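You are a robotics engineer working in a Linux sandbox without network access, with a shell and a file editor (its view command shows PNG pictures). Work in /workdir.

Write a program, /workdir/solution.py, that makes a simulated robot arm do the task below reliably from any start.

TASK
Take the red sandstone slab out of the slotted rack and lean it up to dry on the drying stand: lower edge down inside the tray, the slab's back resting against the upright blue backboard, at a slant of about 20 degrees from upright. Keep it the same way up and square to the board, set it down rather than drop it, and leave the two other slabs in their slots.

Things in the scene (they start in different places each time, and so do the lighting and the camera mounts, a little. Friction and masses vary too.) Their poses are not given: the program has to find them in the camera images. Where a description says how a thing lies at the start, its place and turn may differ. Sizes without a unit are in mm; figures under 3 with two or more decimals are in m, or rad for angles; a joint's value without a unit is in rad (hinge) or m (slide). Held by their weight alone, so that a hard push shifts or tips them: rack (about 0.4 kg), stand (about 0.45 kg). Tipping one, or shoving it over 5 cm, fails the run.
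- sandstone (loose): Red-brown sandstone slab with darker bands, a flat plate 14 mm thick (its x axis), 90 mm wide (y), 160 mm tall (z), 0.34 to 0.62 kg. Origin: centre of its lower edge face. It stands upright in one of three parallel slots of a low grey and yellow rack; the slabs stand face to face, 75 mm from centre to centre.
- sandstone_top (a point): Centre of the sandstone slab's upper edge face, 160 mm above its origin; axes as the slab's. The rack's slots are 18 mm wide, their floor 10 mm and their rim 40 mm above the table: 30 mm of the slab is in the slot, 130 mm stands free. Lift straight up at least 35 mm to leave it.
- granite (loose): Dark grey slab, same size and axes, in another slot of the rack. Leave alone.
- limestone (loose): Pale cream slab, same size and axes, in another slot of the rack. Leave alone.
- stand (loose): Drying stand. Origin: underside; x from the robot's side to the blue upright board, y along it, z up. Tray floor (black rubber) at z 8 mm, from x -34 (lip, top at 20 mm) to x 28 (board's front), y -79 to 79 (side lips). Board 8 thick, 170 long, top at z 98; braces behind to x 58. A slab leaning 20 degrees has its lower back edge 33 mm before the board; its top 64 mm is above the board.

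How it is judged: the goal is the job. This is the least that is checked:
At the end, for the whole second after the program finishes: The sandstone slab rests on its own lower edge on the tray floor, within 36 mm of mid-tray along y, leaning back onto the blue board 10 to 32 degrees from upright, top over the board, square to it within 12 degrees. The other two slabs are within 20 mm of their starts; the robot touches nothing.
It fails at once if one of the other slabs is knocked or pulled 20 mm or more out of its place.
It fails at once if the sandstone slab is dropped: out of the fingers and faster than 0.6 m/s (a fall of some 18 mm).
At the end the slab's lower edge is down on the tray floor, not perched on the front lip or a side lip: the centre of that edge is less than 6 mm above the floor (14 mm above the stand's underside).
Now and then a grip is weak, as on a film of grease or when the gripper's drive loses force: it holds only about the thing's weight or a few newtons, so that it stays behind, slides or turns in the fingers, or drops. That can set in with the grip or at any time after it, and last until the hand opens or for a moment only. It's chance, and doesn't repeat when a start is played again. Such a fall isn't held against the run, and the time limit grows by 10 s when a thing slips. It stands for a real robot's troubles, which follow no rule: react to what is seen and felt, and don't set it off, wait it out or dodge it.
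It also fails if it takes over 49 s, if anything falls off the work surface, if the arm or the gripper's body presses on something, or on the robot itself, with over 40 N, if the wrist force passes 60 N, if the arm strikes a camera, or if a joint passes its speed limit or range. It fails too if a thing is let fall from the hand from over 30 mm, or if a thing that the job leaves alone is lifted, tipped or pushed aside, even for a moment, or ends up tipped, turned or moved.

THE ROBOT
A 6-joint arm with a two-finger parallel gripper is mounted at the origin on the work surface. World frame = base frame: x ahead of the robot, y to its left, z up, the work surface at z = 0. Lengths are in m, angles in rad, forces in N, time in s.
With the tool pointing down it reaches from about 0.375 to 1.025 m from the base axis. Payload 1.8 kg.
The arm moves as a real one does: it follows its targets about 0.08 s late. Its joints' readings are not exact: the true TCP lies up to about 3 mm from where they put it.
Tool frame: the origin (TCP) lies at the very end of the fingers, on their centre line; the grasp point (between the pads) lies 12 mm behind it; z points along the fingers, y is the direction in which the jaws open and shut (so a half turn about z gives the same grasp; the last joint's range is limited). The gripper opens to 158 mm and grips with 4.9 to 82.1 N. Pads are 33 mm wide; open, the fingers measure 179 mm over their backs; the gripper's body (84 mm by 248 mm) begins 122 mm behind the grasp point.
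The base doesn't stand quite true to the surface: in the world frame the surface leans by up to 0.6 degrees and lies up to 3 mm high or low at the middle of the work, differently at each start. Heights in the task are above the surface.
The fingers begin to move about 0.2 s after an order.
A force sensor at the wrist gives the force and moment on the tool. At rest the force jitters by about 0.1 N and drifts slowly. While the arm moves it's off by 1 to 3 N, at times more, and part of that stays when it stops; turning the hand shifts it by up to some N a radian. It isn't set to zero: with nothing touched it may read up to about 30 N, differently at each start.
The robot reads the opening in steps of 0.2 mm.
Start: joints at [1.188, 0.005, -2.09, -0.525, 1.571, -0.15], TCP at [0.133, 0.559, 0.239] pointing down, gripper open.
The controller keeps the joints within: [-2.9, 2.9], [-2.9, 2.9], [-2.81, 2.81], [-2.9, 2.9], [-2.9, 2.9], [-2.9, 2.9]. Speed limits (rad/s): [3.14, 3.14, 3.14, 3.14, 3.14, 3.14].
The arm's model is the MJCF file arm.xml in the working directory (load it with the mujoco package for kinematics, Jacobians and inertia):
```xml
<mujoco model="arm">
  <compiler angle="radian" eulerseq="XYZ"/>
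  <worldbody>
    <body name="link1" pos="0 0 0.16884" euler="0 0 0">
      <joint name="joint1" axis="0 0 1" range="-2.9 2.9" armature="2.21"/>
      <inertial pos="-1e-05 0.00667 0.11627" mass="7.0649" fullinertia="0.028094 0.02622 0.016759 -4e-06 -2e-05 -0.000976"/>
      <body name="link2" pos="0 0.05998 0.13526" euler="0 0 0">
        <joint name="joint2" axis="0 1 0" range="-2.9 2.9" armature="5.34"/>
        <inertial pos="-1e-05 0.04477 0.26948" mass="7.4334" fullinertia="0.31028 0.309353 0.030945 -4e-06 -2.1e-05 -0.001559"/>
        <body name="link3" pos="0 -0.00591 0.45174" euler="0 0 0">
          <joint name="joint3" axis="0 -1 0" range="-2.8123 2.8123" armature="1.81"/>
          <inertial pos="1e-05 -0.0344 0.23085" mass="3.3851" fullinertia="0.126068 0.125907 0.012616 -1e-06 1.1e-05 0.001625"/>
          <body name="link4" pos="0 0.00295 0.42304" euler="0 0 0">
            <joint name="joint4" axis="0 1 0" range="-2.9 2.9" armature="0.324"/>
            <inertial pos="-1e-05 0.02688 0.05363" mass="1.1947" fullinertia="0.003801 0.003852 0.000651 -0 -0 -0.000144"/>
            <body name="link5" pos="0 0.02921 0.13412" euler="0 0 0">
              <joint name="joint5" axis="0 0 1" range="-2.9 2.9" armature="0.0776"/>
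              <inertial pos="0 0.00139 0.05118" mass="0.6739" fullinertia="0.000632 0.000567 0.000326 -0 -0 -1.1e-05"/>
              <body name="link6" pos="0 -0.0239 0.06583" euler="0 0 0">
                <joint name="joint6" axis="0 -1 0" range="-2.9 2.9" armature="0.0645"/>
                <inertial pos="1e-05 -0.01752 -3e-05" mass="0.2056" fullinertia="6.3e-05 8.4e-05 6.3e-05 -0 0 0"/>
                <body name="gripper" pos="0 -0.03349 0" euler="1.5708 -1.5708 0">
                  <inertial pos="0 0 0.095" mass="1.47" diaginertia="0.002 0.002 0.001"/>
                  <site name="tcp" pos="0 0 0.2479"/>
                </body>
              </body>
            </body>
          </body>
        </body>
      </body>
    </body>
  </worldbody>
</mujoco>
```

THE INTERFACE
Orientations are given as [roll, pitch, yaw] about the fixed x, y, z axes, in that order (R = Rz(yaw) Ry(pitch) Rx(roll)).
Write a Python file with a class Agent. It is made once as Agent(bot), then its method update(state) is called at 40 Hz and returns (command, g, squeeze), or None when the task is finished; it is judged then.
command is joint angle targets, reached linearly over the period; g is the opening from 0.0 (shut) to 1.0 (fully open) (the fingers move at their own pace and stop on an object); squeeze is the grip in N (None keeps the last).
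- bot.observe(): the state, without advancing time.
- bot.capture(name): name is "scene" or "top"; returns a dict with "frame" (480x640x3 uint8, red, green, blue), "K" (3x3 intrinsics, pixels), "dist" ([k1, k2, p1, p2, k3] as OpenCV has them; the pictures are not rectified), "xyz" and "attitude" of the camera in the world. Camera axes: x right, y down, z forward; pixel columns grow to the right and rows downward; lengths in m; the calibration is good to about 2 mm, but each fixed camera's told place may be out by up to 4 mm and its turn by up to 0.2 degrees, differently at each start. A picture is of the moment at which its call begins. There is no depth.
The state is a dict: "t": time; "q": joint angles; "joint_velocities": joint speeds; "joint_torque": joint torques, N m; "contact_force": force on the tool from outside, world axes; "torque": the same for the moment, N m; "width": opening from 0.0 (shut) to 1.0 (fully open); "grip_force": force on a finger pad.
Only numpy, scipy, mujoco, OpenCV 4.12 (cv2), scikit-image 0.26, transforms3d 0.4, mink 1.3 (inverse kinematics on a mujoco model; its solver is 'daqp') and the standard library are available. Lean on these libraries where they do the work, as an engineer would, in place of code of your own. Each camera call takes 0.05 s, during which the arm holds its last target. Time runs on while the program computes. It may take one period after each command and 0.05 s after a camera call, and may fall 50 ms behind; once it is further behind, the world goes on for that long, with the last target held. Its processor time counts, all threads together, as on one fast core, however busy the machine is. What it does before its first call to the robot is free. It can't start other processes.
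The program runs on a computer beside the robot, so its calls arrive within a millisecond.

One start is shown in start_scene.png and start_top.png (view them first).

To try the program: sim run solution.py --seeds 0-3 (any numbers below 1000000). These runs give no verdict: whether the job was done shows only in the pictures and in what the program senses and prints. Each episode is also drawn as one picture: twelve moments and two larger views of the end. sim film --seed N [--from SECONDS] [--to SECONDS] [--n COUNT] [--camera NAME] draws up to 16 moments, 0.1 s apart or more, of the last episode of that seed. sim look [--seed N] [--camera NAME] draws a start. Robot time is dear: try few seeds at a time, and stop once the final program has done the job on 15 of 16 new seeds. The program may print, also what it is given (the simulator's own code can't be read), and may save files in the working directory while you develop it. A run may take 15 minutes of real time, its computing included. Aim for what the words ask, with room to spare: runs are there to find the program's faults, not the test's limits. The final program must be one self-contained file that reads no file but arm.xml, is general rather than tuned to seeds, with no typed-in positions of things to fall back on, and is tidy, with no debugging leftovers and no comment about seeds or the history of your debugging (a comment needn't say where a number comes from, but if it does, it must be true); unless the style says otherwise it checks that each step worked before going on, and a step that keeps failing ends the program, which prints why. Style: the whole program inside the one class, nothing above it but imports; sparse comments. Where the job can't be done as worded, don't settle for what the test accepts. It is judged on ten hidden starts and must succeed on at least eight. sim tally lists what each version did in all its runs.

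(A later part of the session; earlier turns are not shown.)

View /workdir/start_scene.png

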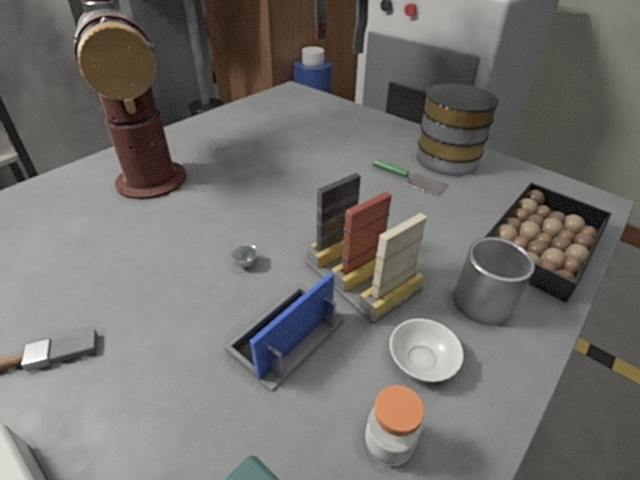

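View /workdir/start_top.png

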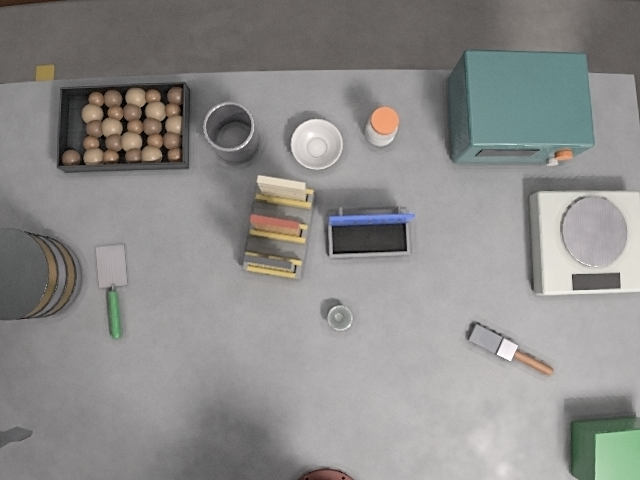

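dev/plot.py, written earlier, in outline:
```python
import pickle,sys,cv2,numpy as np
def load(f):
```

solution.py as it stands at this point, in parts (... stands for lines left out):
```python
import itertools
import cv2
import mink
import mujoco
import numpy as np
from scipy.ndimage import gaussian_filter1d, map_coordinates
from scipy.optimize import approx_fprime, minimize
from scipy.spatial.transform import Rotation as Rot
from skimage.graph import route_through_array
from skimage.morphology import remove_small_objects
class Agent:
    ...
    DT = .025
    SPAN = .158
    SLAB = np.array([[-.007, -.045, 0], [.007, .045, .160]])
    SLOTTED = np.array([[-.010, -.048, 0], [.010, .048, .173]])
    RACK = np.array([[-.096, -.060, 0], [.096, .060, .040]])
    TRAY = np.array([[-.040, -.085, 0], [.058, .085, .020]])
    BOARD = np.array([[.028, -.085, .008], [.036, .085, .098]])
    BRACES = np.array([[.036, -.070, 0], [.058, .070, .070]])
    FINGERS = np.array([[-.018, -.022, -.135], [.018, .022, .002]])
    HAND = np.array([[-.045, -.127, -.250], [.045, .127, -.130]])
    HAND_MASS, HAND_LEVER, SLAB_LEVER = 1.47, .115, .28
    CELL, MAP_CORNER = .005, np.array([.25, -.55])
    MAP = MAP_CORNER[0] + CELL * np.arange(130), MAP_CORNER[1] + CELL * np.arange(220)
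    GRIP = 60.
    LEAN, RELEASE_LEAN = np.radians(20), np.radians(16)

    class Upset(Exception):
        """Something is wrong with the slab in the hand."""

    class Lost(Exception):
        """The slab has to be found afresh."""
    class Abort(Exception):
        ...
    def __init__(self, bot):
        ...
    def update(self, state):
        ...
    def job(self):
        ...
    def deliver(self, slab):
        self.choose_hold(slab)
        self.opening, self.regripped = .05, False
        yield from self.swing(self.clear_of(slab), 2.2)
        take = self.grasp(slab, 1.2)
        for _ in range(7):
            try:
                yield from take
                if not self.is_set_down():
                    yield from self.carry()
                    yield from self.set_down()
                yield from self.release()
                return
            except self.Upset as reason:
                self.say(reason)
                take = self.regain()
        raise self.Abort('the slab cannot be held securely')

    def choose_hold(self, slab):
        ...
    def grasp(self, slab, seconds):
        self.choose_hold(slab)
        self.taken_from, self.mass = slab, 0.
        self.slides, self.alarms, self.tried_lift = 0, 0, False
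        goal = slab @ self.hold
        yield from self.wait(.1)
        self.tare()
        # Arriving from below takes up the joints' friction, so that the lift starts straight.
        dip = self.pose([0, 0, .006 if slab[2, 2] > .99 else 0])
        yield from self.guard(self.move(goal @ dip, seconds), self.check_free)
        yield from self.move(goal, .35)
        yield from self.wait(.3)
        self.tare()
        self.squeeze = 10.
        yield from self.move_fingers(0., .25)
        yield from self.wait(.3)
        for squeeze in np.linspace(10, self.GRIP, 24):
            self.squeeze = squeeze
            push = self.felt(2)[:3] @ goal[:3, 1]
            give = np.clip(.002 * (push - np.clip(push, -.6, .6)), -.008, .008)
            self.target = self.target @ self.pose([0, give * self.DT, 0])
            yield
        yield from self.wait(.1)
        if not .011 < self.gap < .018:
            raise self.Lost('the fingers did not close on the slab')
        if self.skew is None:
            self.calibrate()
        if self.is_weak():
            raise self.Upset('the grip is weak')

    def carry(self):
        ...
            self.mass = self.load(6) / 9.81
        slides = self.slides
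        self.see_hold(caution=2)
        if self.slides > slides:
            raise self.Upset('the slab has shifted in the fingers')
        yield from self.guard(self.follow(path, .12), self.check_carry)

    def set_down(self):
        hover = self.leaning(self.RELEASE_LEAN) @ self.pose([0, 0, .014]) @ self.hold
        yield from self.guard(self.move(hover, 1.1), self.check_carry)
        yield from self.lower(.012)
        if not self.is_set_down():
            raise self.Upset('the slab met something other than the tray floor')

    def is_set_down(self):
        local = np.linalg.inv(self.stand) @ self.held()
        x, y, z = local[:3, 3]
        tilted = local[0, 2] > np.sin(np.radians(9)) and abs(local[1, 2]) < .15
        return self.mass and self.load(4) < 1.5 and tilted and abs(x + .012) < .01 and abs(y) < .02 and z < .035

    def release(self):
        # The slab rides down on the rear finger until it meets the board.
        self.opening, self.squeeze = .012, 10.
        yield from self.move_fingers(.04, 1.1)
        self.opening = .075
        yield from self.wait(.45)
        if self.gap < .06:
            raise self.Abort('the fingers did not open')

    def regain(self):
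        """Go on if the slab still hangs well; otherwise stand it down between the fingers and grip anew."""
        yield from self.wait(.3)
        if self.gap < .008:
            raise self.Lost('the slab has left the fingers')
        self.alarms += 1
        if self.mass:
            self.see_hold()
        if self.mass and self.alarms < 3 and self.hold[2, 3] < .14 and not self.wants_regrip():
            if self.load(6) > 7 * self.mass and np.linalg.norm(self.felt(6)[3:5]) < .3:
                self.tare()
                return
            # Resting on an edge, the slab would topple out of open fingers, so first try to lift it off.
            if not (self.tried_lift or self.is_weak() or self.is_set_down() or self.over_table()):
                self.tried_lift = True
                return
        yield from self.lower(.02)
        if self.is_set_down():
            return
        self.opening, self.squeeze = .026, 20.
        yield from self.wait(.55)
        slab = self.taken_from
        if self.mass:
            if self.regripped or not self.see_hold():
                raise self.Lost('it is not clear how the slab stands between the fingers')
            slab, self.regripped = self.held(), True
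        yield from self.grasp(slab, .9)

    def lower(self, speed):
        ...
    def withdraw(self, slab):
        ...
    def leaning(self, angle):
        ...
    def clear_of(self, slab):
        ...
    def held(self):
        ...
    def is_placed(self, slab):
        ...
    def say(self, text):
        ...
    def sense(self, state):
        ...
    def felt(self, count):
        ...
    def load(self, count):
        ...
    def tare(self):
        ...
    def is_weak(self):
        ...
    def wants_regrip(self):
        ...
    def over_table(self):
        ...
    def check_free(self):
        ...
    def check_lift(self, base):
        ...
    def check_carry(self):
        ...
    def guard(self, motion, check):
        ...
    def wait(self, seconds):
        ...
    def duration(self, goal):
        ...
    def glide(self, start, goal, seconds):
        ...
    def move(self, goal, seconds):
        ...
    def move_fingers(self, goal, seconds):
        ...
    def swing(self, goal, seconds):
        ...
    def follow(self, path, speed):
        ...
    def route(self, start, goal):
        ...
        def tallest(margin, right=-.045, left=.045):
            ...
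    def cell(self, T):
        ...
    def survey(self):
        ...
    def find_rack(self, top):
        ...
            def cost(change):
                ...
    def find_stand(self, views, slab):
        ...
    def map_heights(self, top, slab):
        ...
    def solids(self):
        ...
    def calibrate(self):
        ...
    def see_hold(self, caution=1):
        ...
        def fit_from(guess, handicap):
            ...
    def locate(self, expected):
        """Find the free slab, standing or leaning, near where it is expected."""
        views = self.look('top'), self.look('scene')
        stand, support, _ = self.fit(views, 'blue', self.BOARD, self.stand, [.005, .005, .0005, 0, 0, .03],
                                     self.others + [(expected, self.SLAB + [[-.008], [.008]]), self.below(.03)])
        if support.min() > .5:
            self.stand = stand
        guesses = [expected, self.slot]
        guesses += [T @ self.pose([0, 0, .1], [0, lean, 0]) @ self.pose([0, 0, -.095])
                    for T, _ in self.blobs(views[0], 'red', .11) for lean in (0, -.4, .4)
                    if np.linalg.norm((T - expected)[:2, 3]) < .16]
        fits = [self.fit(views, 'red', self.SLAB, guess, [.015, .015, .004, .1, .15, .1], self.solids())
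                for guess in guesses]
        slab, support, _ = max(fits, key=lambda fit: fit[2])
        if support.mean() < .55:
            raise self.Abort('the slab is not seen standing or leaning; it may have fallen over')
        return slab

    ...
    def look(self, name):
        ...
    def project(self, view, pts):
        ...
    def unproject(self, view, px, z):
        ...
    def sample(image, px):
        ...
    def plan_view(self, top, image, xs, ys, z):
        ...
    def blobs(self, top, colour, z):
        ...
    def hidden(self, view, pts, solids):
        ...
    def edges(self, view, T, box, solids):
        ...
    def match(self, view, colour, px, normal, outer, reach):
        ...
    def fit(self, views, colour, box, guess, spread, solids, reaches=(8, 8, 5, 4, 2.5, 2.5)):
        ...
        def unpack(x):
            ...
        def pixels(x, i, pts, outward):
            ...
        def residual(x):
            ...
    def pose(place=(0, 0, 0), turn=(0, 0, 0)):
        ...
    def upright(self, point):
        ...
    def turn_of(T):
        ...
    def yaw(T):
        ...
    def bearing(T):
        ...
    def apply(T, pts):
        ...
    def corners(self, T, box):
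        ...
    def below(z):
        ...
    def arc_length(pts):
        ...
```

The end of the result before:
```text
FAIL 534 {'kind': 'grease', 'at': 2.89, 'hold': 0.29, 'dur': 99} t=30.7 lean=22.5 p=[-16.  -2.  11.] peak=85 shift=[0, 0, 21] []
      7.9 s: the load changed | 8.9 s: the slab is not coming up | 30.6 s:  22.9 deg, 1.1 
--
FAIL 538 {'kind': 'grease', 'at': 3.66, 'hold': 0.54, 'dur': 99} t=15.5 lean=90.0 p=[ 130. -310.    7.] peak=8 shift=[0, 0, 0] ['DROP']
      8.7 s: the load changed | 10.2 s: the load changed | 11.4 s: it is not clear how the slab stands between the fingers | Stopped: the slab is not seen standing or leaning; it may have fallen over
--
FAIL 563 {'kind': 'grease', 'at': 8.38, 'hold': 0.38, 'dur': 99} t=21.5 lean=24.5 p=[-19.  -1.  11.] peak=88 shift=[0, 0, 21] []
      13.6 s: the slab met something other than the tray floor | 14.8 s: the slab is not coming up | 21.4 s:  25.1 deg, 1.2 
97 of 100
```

```bash
cd /workdir; python - <<'E'
s=open('solution.py').read()
a="""        yield from self.move_fingers(.04, 1.1)
"""
assert s.count(a)==1
s=s.replace(a,"""        yield from self.move_fingers(.018, .3)
        too_low = self.stand[2, 3] + self.BOARD[1, 2] + .014 - self.tool[2, 3]
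        if too_low > .003:
            yield from self.wait(.2)
            yield from self.move(self.target @ self.pose([0, 0, -too_low]), .6)
        yield from self.move_fingers(.04, .85)
""")
open('solution.py','w').write(s)
E
python dev/mock.py '[534,563,1000,1001]'; python dev/mock.py film 534 23.5 .25
```

View /workdir/pics/mock.png

```text
ok   534 {'kind': 'grease', 'at': 2.89, 'hold': 0.29, 'dur': 99} t=31.5 lean=19.3 p=[-11.  -9.  10.] peak=17 shift=[0, 0, 1] []
      7.9 s: the load changed | 8.9 s: the slab is not coming up | 31.4 s:  19.5 deg, 0.5 
ok   563 {'kind': 'grease', 'at': 8.38, 'hold': 0.38, 'dur': 99} t=22.4 lean=21.8 p=[-15.  -1.  11.] peak=27 shift=[0, 0, 0] []
      13.6 s: the slab met something other than the tray floor | 14.8 s: the slab is not coming up | 22.3 s:  22.0 deg, 0.4 
ok   1000 None t=20.4 lean=20.3 p=[-12.  -0.  10.] peak=9 shift=[0, 0, 0] []
      20.3 s:  21.2 deg, 0.6 
ok   1001 None t=18.8 lean=20.6 p=[-13.   2.  10.] peak=12 shift=[0, 0, 0] []
      18.7 s:  20.5 deg, -0.4 
4 of 4
ok   534 {'kind': 'grease', 'at': 2.89, 'hold': 0.29, 'dur': 99} t=31.5 lean=19.3 p=[-11.  -9.  10.] peak=17 shift=[0, 0, 1] []
      7.9 s: the load changed | 8.9 s: the slab is not coming up | 31.4 s:  19.5 deg, 0.6
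```

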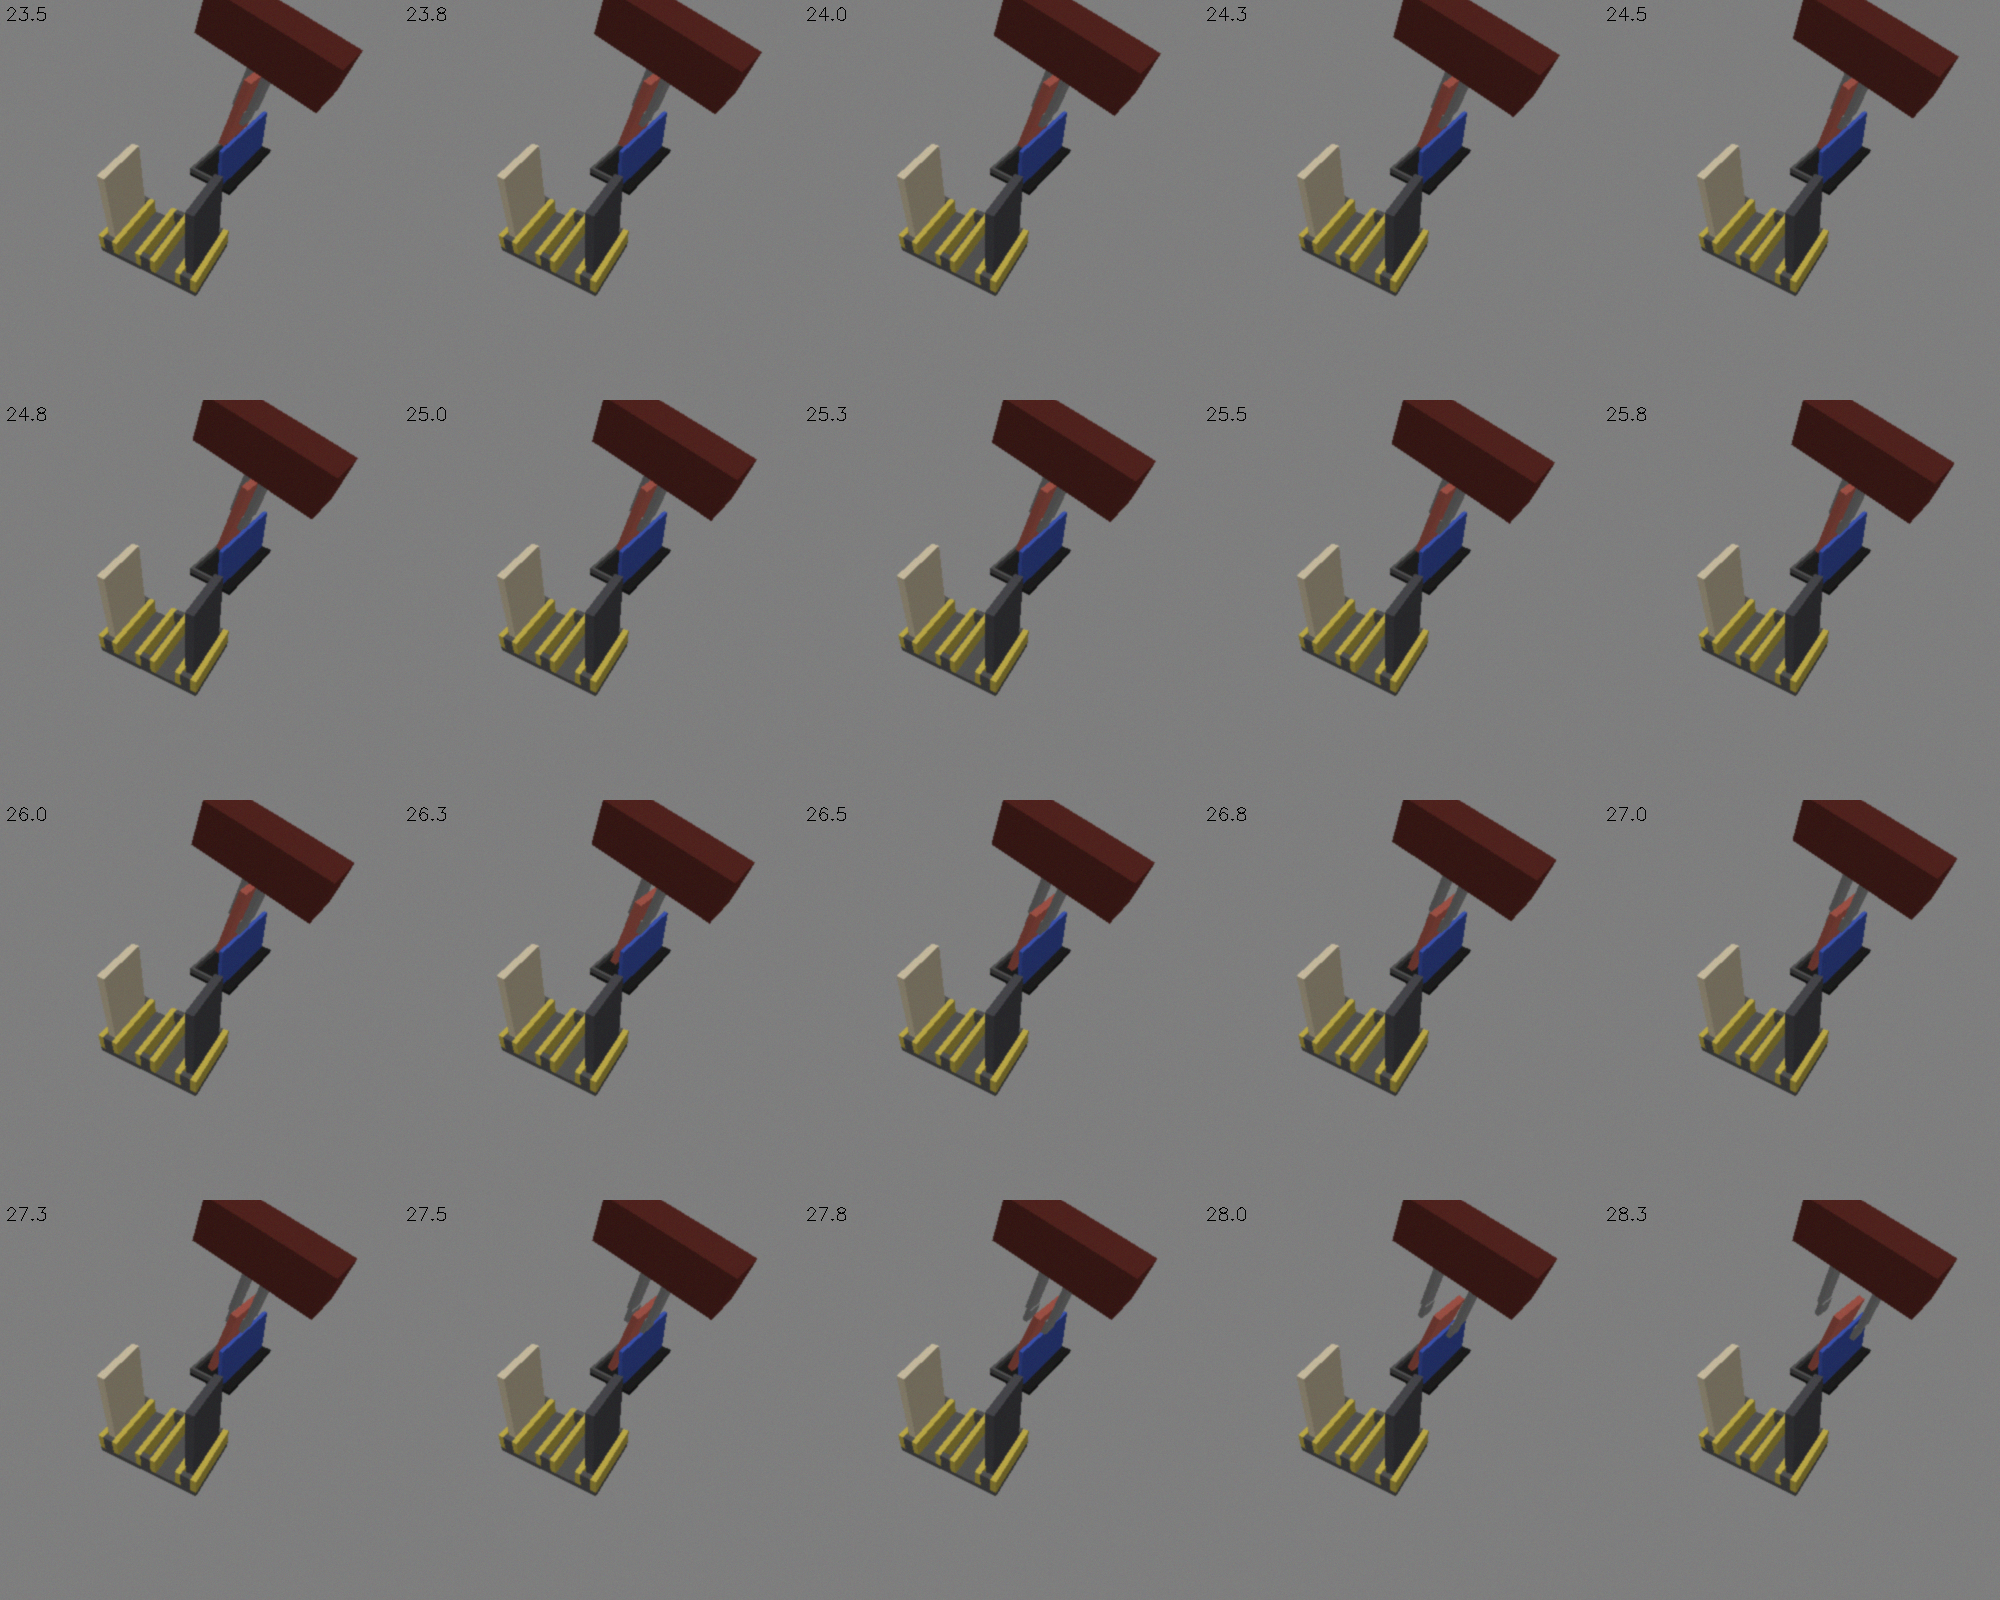

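```bash
cd /workdir; sim run solution.py --seeds 100-107 | grep -v printed
```

```text
seed 100: ran (22.4 s, 0.2 s of it while the program computed)
  peaks (forces smoothed over 0.04 s; joint_speed as a share of its limit): {'wrist_N': 6.93, 'joint_speed': 0.66}
    20.9 s: slab seen leaning 27.2 deg, 0.8 deg off square, lower edge at (-23, 10, 13) mm on the stand
seed 101: ran (18.99 s, 0.17 s of it while the program computed)
  peaks (forces smoothed over 0.04 s; joint_speed as a share of its limit): {'wrist_N': 5.87, 'joint_speed': 0.53}
    17.5 s: slab seen leaning 19.1 deg, 0.7 deg off square, lower edge at (-11, -3, 9) mm on the stand
seed 102: ran (22.5 s, 0.23 s of it while the program computed)
  peaks (forces smoothed over 0.04 s; joint_speed as a share of its limit): {'wrist_N': 6.21, 'joint_speed': 0.6}
    21.0 s: slab seen leaning 21.5 deg, -0.5 deg off square, lower edge at (-14, 3, 12) mm on the stand
seed 103: ran (19.59 s, 0.09 s of it while the program computed)
  peaks (forces smoothed over 0.04 s; joint_speed as a share of its limit): {'wrist_N': 5.13, 'joint_speed': 0.49}
    18.1 s: slab seen leaning 21.4 deg, 0.2 deg off square, lower edge at (-15, 6, 9) mm on the stand
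seed 104: ran (20.85 s, 0.05 s of it while the program computed)
  peaks (forces smoothed over 0.04 s; joint_speed as a share of its limit): {'wrist_N': 7.49, 'joint_speed': 0.55}
    19.4 s: slab seen leaning 25.0 deg, -1.5 deg off square, lower edge at (-21, 10, 14) mm on the stand
seed 105: ran (23.42 s, 0.17 s of it while the program computed)
  peaks (forces smoothed over 0.04 s; joint_speed as a share of its limit): {'wrist_N': 7.64, 'joint_speed': 0.52}
    5.7 s: the grip is weak
    21.9 s: slab seen leaning 22.9 deg, -0.4 deg off square, lower edge at (-18, 2, 16) mm on the stand
seed 106: ran (19.46 s, 0.11 s of it while the program computed)
  peaks (forces smoothed over 0.04 s; joint_speed as a share of its limit): {'wrist_N': 8.24, 'joint_speed': 0.58}
    17.9 s: slab seen leaning 23.8 deg, 1.5 deg off square, lower edge at (-22, -5, 15) mm on the stand
seed 107: ran (22.02 s, 0.17 s of it while the program computed)
  peaks (forces smoothed over 0.04 s; joint_speed as a share of its limit): {'wrist_N': 6.24, 'joint_speed': 0.68}
    20.5 s: slab seen leaning 22.8 deg, 1.1 deg off square, lower edge at (-13, 4, 9) mm on the stand
seed 100 drawn, picture: /workdir/pics/film_41_100.png
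seed 101 drawn, picture: /workdir/pics/film_41_101.png
seed 102 drawn, picture: /workdir/pics/film_41_102.png
seed 103 drawn, picture: /workdir/pics/film_41_103.png
seed 104 drawn, picture: /workdir/pics/film_41_104.png
seed 105 drawn, picture: /workdir/pics/film_41_105.png
seed 106 drawn, picture: /workdir/pics/film_41_106.png
seed 107 drawn, picture: /workdir/pics/film_41_107.png
8 run
```

```bash
cd /workdir; cat solution.py dev/logtail.py > dev/run.py; sim run dev/run.py --seeds 100 | grep -v drawn;  f=$(ls -t data/s_* | head -1); python dev/plot.py $f:12.5:19.5; python - <<E
import sys;sys.path[:0]=['dev','.']
from plot import *
S=load('$f')['shot']
R=[]
for n in('top','scene'):
    x=[s[2]['frame'] for s in S if s[1]==n];R.append(np.hstack([x[0],x[-1],cv2.absdiff(x[0],x[-1])*3])[...,::-1])
cv2.imwrite('pics/m.png',np.vstack(R))
E
```

View /workdir/pics/p.png

View /workdir/pics/m.png

```text
seed 100: ran (22.33 s, 0.13 s of it while the program computed)
  peaks (forces smoothed over 0.04 s; joint_speed as a share of its limit): {'wrist_N': 6.93, 'joint_speed': 0.66}
  printed:
    /workdir/data/s_1799220787117.pkl
      fit 0.1 red [ 2.6  0.6 -0.9] [ 0.  0. -0.] [1.   0.95] 87.5
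      fit 0.1 blue [-3.6  4.   2. ] [ 0.   0.  -1.1] [1.  0.7] 74.0
      fit 5.7 red [4.1 5.2 2.3] [ 0. -0. -0.] [0.84] 42.5
      fit 7.1 red [-0.1  1.6  0.5] [-1.6  0.1  0. ] [0.94] 75.5
      fit 20.9 blue [ 1.5  2.6 -0.1] [ 0.   0.  -1.9] [0.   0.79] 28.5
      fit 20.9 red [-4.6  7.4 -0.4] [0.1 5.6 0.4] [1.   0.95] 137.5
      fit 20.9 red [0. 0. 0.] [0. 0. 0.] [0. 0.] -50.0
      fit 20.9 red [-1.6  1.3  0.1] [-5.6  2.7 -3.3] [0.23 0.13] -19.5
      fit 20.9 red [  4.2 -22.8   2.3] [-19.2  -5.8   9.2] [0.79 0.04] 23.0
      fit 20.9 red [2.1 4.  0.8] [ 0.2  2.6 -0. ] [1.   0.97] 138.0
    20.9 s: slab seen leaning 25.5 deg, 0.3 deg off square, lower edge at (-17, 8, 10) mm on the stand
1 run
```

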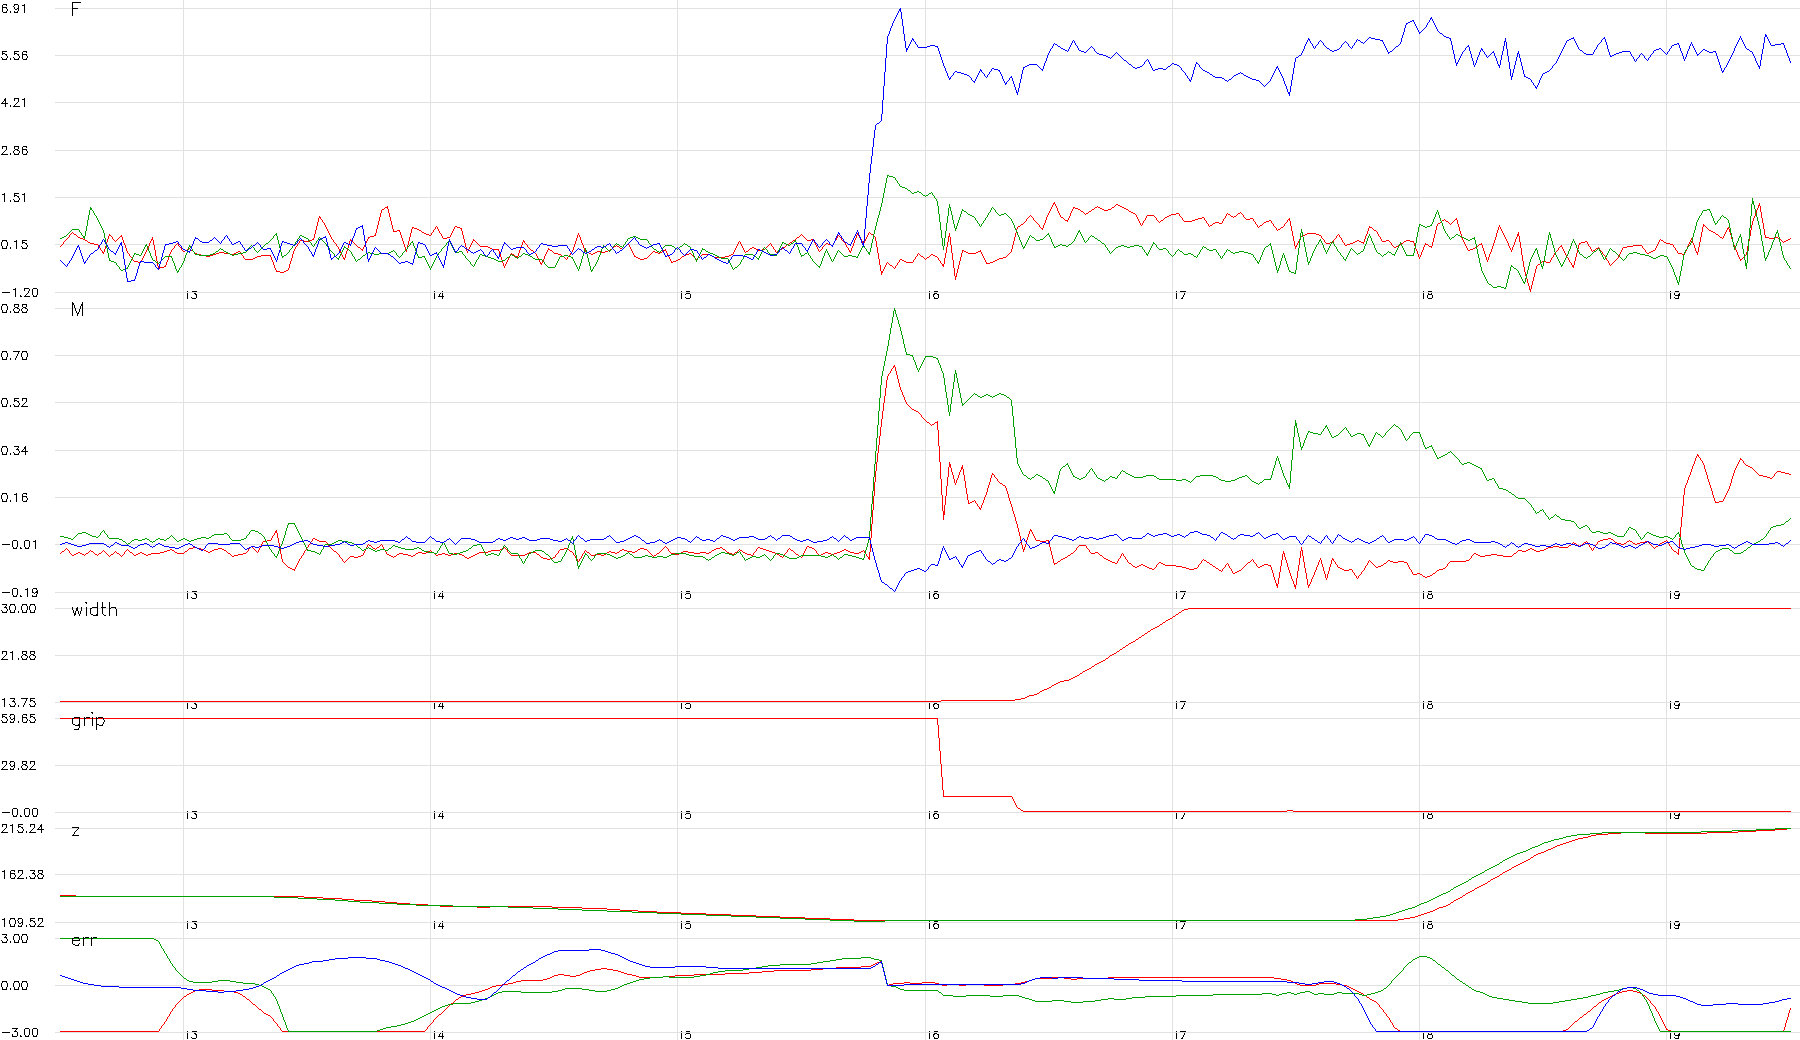

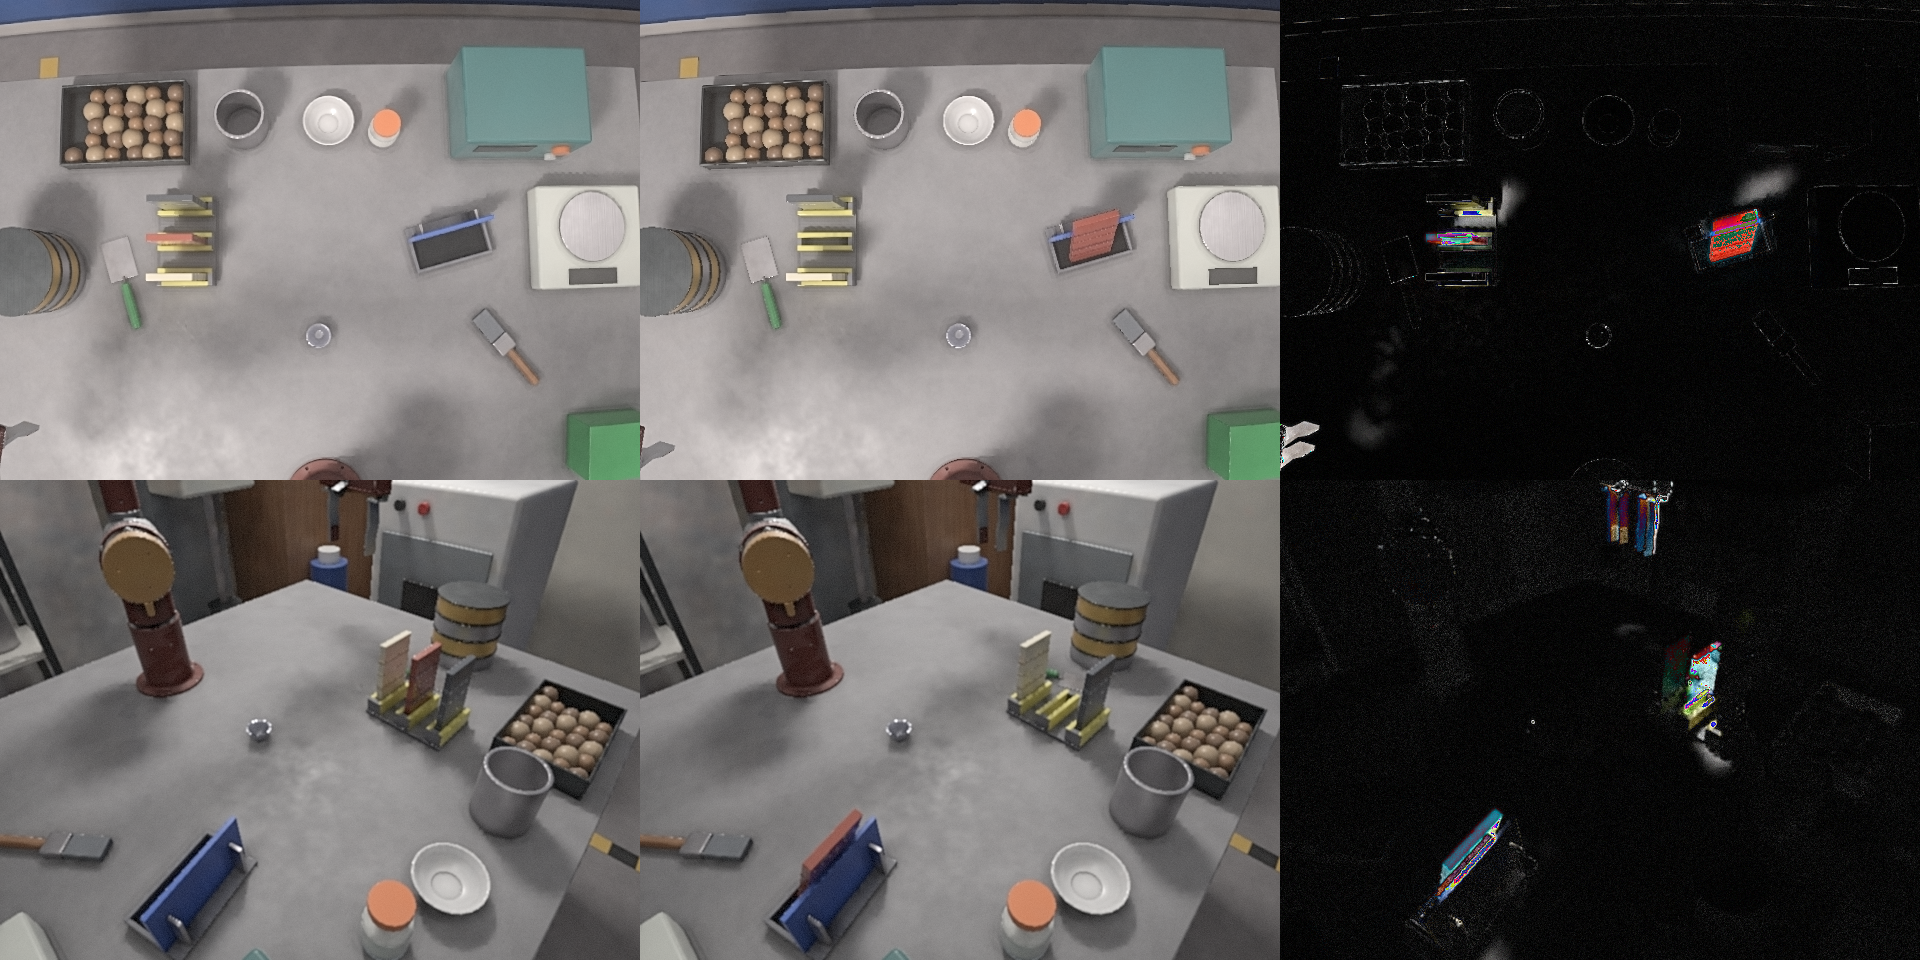

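```bash
cd /workdir; python - <<'E'
s=open('solution.py').read()
def rep(a,b):
    global s
    assert s.count(a)==1,a
    s=s.replace(a,b)
rep("""                    yield from self.set_down()
""","""                    yield from self.feel_board()
                    yield from self.set_down()
""")
rep("""    def set_down(self):
        hover = self.leaning(self.RELEASE_LEAN) @ self.pose([0, 0, .014]) @ self.hold
        yield from self.guard(self.move(hover, 1.1), self.check_carry)
""",'''    def feel_board(self):
        """Creep up to the board with the slanted slab, and correct the stand's place by where it is felt."""
        ahead, along = self.stand[:3, 0], self.stand[:3, 1]
        planned = self.leaning(self.LEAN)
        start = self.pose(-.01 * ahead) @ planned @ self.pose([0, 0, .016]) @ self.hold
        yield from self.guard(self.move(start, 1.3), self.check_carry)
        yield from self.guard(self.wait(.2), self.check_carry)
        calm = self.felt(4)
        for _ in range(round(2.2 / self.DT)):
            self.target = self.pose(.012 * self.DT * ahead) @ self.target
            yield
            if (self.felt(2) - calm)[3:] @ along > .16:
                break
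            self.check_carry()
        else:
            raise self.Upset('the board was not felt')
        self.target = self.tool
        error = (self.held() - planned)[:3, 3] @ planned[:3, 0] / np.cos(self.LEAN)
        self.stand = self.pose(error * ahead) @ self.stand

    def set_down(self):
        hover = self.leaning(self.RELEASE_LEAN) @ self.pose([0, 0, .013]) @ self.hold
        yield from self.move(hover, .7)
''')
rep("np.radians(20), np.radians(16)","np.radians(20), np.radians(16.5)")
rep("if support.min() > .5:","if support.max() > .6:")
open('solution.py','w').write(s)
E
python dev/mock.py 'range(0,8)'; cat solution.py dev/logtail.py > dev/run.py; sim run dev/run.py --seeds 100,104,101 | grep -v -E "drawn|fit";  python dev/plot.py $(ls -t data/s_* | head -2 | sed 's/$/:11:21/')
```

View /workdir/pics/p.png

```text
ok   0 None t=20.5 lean=20.2 p=[-12.  -0.  10.] peak=7 shift=[0, 0, 0] []
      20.4 s:  20.0 deg, -0.0 
ok   1 None t=20.2 lean=20.3 p=[-12.  -2.  10.] peak=9 shift=[0, 0, 0] []
      20.1 s:  20.8 deg, 1.4 
ok   2 None t=22.2 lean=20.0 p=[-11.   1.  10.] peak=7 shift=[0, 0, 0] []
      22.1 s:  20.4 deg, -0.3 
ok   3 None t=20.8 lean=20.2 p=[-12.   1.  10.] peak=10 shift=[0, 0, 0] []
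      20.7 s:  21.0 deg, -0.6 
ok   4 {'kind': 'drive', 'at': 8.21, 'hold': 0.8, 'dur': 99} t=29.0 lean=15.9 p=[ -8. -13.  10.] peak=6 shift=[0, 0, 0] []
      13.4 s: the load changed | 28.9 s:  16.2 deg, 4.0 
ok   5 {'kind': 'grease', 'at': 1.96, 'hold': 1.13, 'dur': 99} t=42.5 lean=19.1 p=[-11.   0.  10.] peak=8 shift=[0, 0, 0] []
      17.5 s: the slab met something other than the tray floor | 25.1 s: the slab met something other than the tray floor | 42.4 s:  19.7 deg, -1.1 
ok   6 {'kind': 'grease', 'at': 5.66, 'hold': 0.53, 'dur': 99} t=27.3 lean=20.4 p=[-12.   2.  10.] peak=5 shift=[0, 0, 0] []
      10.7 s: the load changed | 12.2 s: the slab has shifted in the fingers | 27.2 s:  20.6 deg, 0.5 
ok   7 {'kind': 'grease', 'at': 0, 'hold': 0.92, 'dur': 0.15} t=21.4 lean=20.2 p=[-12.   0.  10.] peak=8 shift=[0, 0, 0] []
      21.3 s:  21.8 deg, -0.8 
8 of 8
seed 100: ran (25.82 s, 0.17 s of it while the program computed)
  peaks (forces smoothed over 0.04 s; joint_speed as a share of its limit): {'wrist_N': 6.97, 'joint_speed': 0.65}
  printed:
    /workdir/data/s_1799220892084.pkl
    24.3 s: slab seen leaning 23.0 deg, -1.2 deg off square, lower edge at (-18, 8, 13) mm on the stand
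seed 104: ran (23.22 s, 0.17 s of it while the program computed)
  peaks (forces smoothed over 0.04 s; joint_speed as a share of its limit): {'wrist_N': 7.45, 'joint_speed': 0.55}
  printed:
    /workdir/data/s_1799220891958.pkl
    21.7 s: slab seen leaning 24.4 deg, -1.9 deg off square, lower edge at (-21, 11, 14) mm on the stand
seed 101: ran (20.8 s, 0.17 s of it while the program computed)
  peaks (forces smoothed over 0.04 s; joint_speed as a share of its limit): {'wrist_N': 5.87, 'joint_speed': 0.53}
  printed:
    /workdir/data/s_1799220892062.pkl
    19.3 s: slab seen leaning 20.2 deg, 0.8 deg off square, lower edge at (-12, -3, 10) mm on the stand
3 run
```

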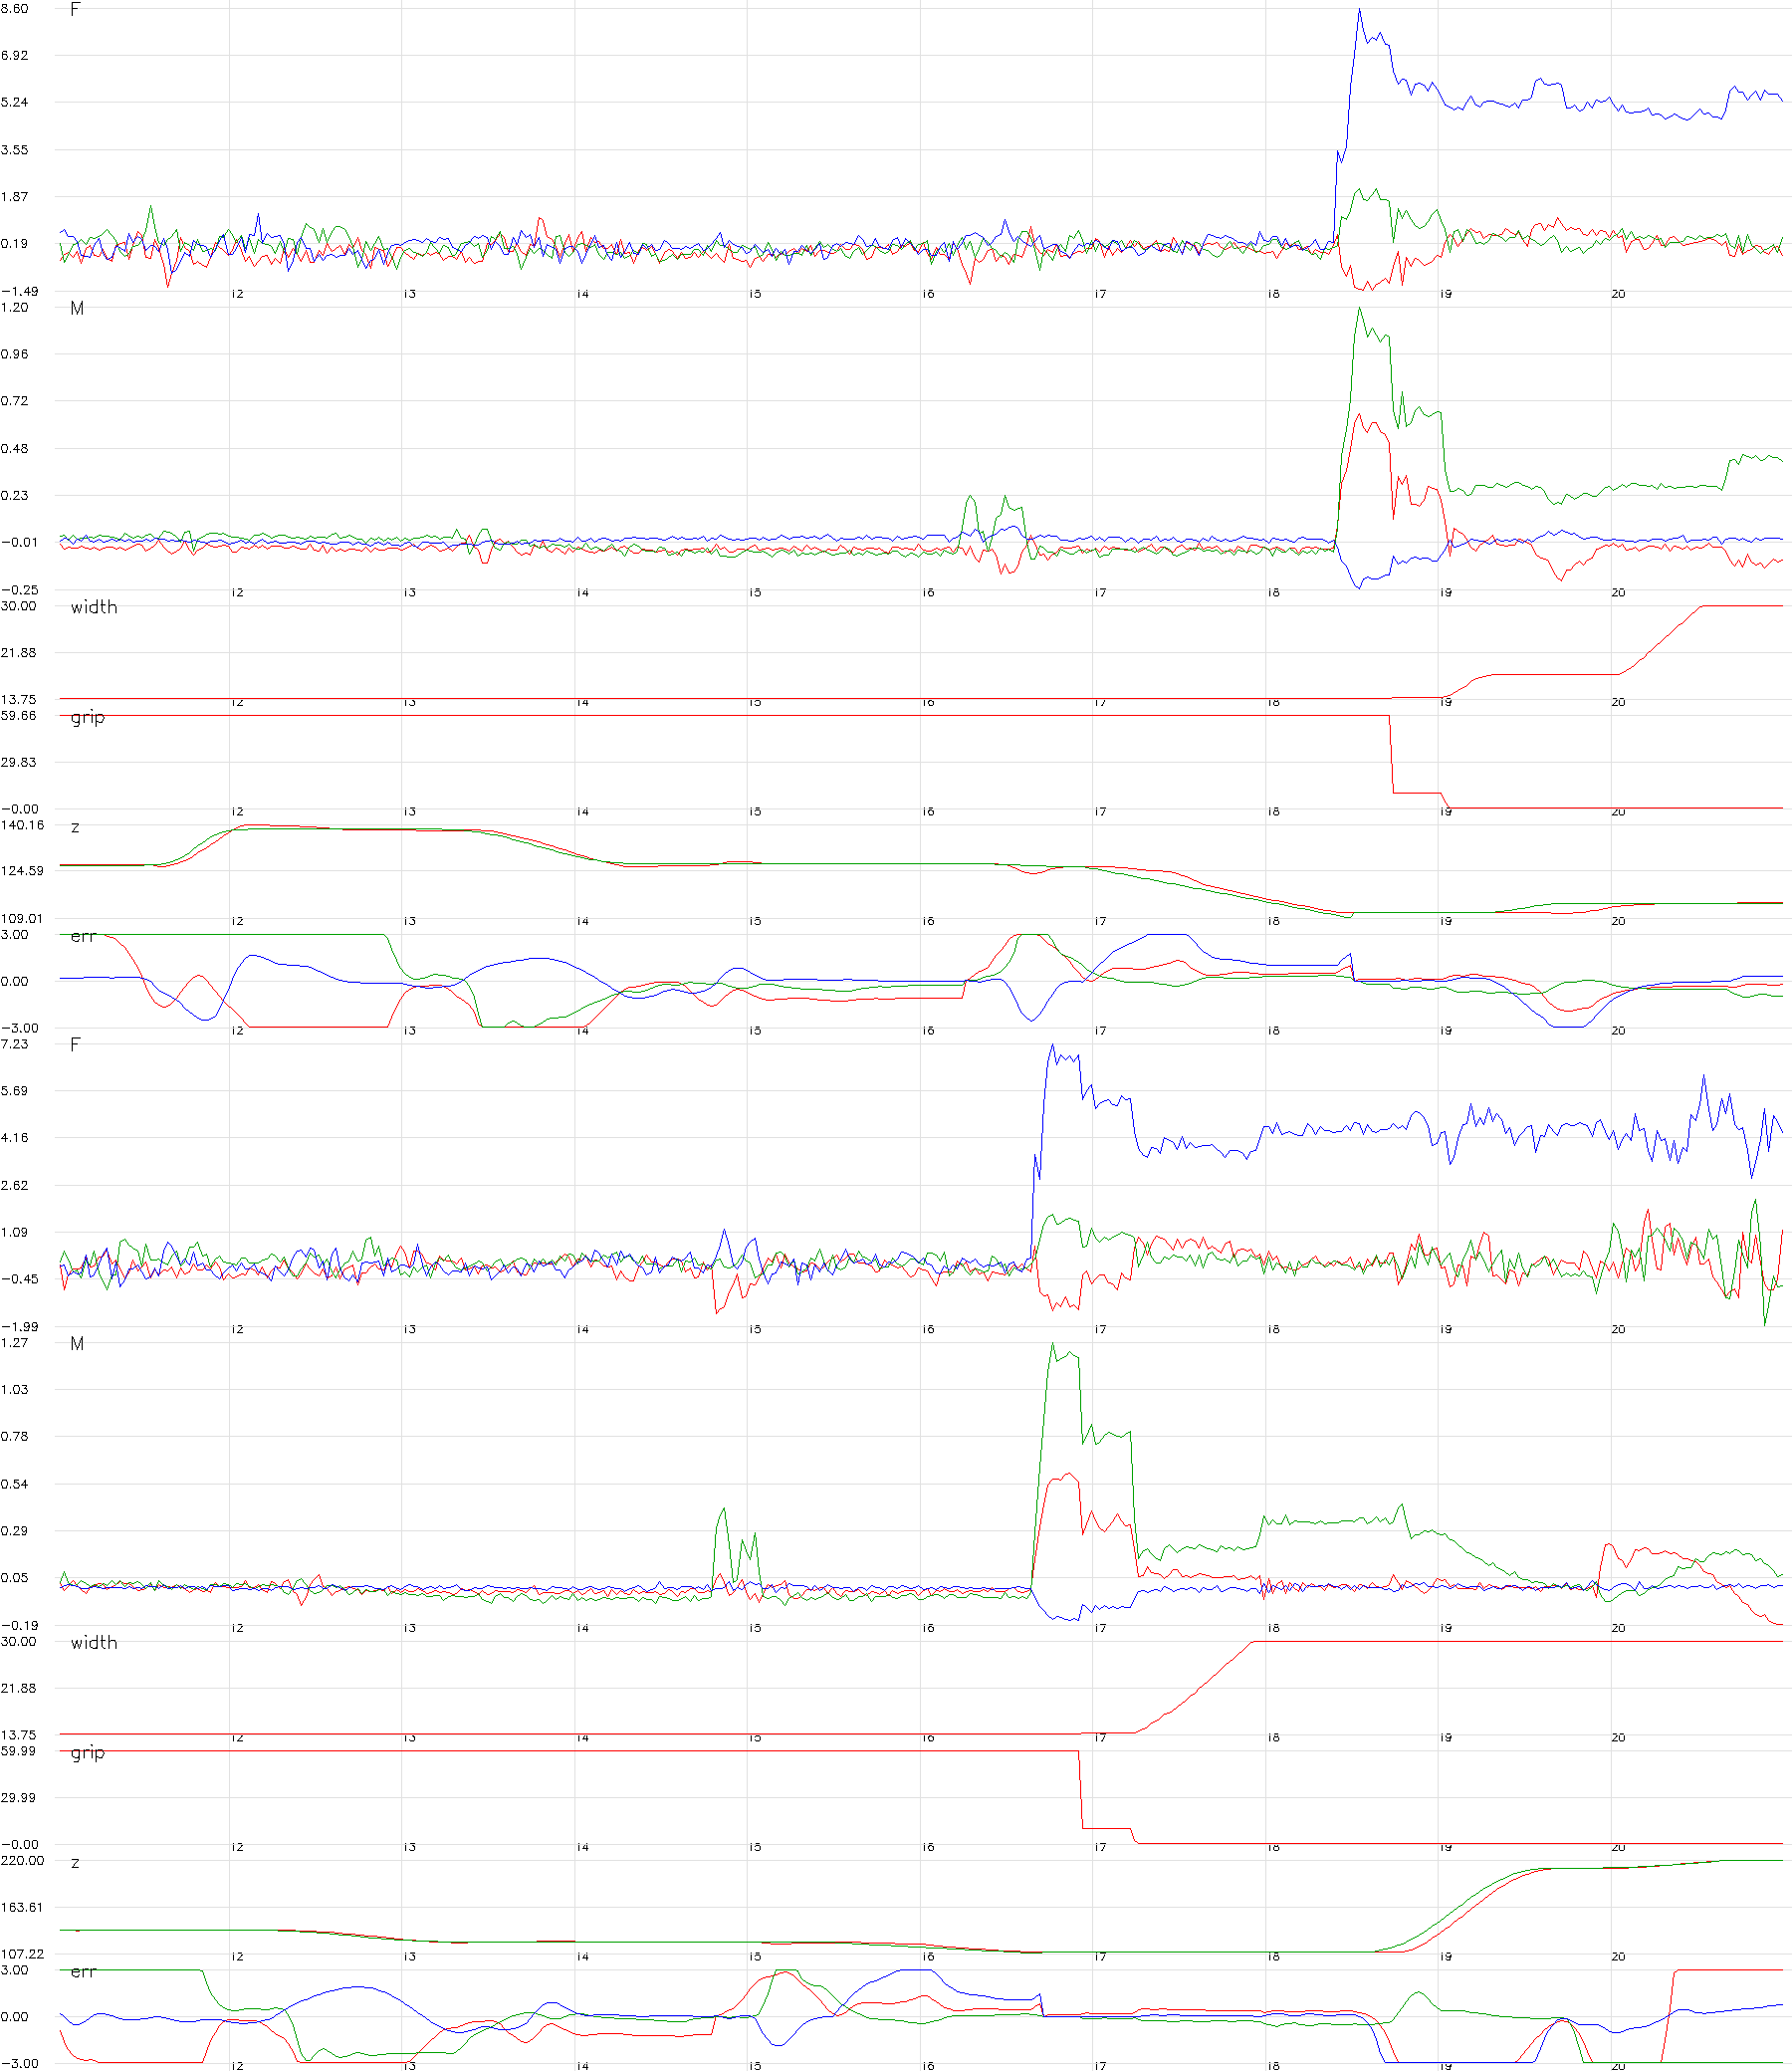

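```bash
cd /workdir; python - <<'E'
s=open('solution.py').read()
def rep(a,b):
    global s
    assert s.count(a)==1,a
    s=s.replace(a,b)
rep("""        self.target = self.tool
        error = (self.held() - planned)[:3, 3] @ planned[:3, 0] / np.cos(self.LEAN)
        self.stand = self.pose(error * ahead) @ self.stand
""","""        error = (self.held() - planned)[:3, 3] @ planned[:3, 0] / np.cos(self.LEAN)
        self.stand = self.pose(error * ahead) @ self.stand
        self.target = self.tool
        yield from self.move(self.pose(-.006 * ahead) @ self.tool, .4)
        yield from self.wait(.1)
""")
rep("                if not self.is_set_down():\n                    yield from self.carry()","                if not (self.supported and self.is_over_tray()):\n                    yield from self.carry()")
rep("        if not self.is_set_down():\n            raise","        if not self.is_over_tray():\n            raise")
rep("def is_set_down(self)","def is_over_tray(self)")
rep("return self.mass and self.load(4) < 1.5 and tilted and","return tilted and")
rep("self.is_weak() or self.is_set_down()","self.is_weak() or self.is_over_tray()")
rep("        if self.is_set_down():\n            return","        if self.is_over_tray():\n            return")
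rep("        self.target = self.tool\n        yield from self.wait(.2)\n\n    def withdraw","        self.target, self.supported = self.tool, True\n        yield from self.wait(.2)\n\n    def withdraw")
rep("        self.taken_from, self.mass = slab, 0.\n","        self.taken_from, self.mass, self.supported = slab, 0., False\n")
rep("        self.alarms += 1\n","        self.alarms, self.supported = self.alarms + 1, False\n")
open('solution.py','w').write(s)
E
cat > dev/gap.py <<'E'
import sys;sys.path[:0]=['dev']
from plot import *
for f in sys.argv[1:]:
    L=load(f)['log'];w=np.array([l['width']*158 for l in L]);M=np.array([l['felt'][3:]@l['tcp'][:3,0] for l in L])
    k=np.where((w[1:]>15)&(w[:-1]<=15))[0][-1];e=k+np.argmax(w[k:]>60)
    st=[abs(M[i:i+5].mean()-M[i-5:i].mean()) if w[i]>19 else 0 for i in range(k+5,e)];i=k+5+int(np.argmax(st))
    tilt=np.degrees(np.arccos(-L[i]['tcp'][2,2]));print(f,'gap',w[i].round(1),'step',round(max(st),2),'lean',(tilt+np.degrees((w[i]-14)/2/106)).round(1))
E
python dev/gap.py $(ls -t data/s_* | head -3); python dev/mock.py '[0,1,4,5]+list(range(600,716))' > dev/mock1.txt; head -8 dev/mock1.txt; grep -A1 FAIL dev/mock1.txt; tail -1 dev/mock1.txt; grep -o 't=[0-9.]* lean=[-0-9.]*' dev/mock1.txt | sed 's/.*lean=//' | sort -n | sed -n '1,8p;112,120p' | xargs;  grep -o ' t=[0-9.]*' dev/mock1.txt | sort | tail -4 | xargs
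```

```text
data/s_1799220892084.pkl gap 34.3 step 0.15 lean 21.9
data/s_1799220891958.pkl gap 31.0 step 0.12 lean 21.0
data/s_1799220892062.pkl gap 30.4 step 0.15 lean 20.8
ok   0 None t=21.0 lean=20.2 p=[-12.  -0.  10.] peak=8 shift=[0, 0, 0] []
      20.9 s:  20.1 deg, -0.0 
ok   1 None t=20.7 lean=20.3 p=[-12.  -2.  10.] peak=9 shift=[0, 0, 0] []
      20.6 s:  20.8 deg, 1.3 
ok   4 {'kind': 'drive', 'at': 8.21, 'hold': 0.8, 'dur': 99} t=18.9 lean=20.5 p=[-12.  -1.  10.] peak=4 shift=[0, 0, 0] []
      13.4 s: the load changed | 18.8 s:  20.5 deg, 0.3 
ok   5 {'kind': 'grease', 'at': 1.96, 'hold': 1.13, 'dur': 99} t=22.8 lean=20.2 p=[-12.  -1.  10.] peak=5 shift=[0, 0, 0] []
      22.7 s:  21.1 deg, -0.5 
FAIL 692 {'kind': 'grease', 'at': 4.42, 'hold': 0.47, 'dur': 99} t=14.9 lean=41.2 p=[-63. -87.   5.] peak=7 shift=[0, 0, 0] []
      9.5 s: the load changed | 10.6 s: the slab is not coming up | 10.9 s: the slab has left the fingers | Stopped: the slab is not seen standing or leaning; it may have fallen over
119 of 120
16.0 16.6 16.8 16.9 18.3 18.7 18.7 19.2 20.5 20.8 21.8 24.5 24.7 24.9 26.8 27.7 41.2
t=39.5 t=44.0 t=44.3 t=57.1
```

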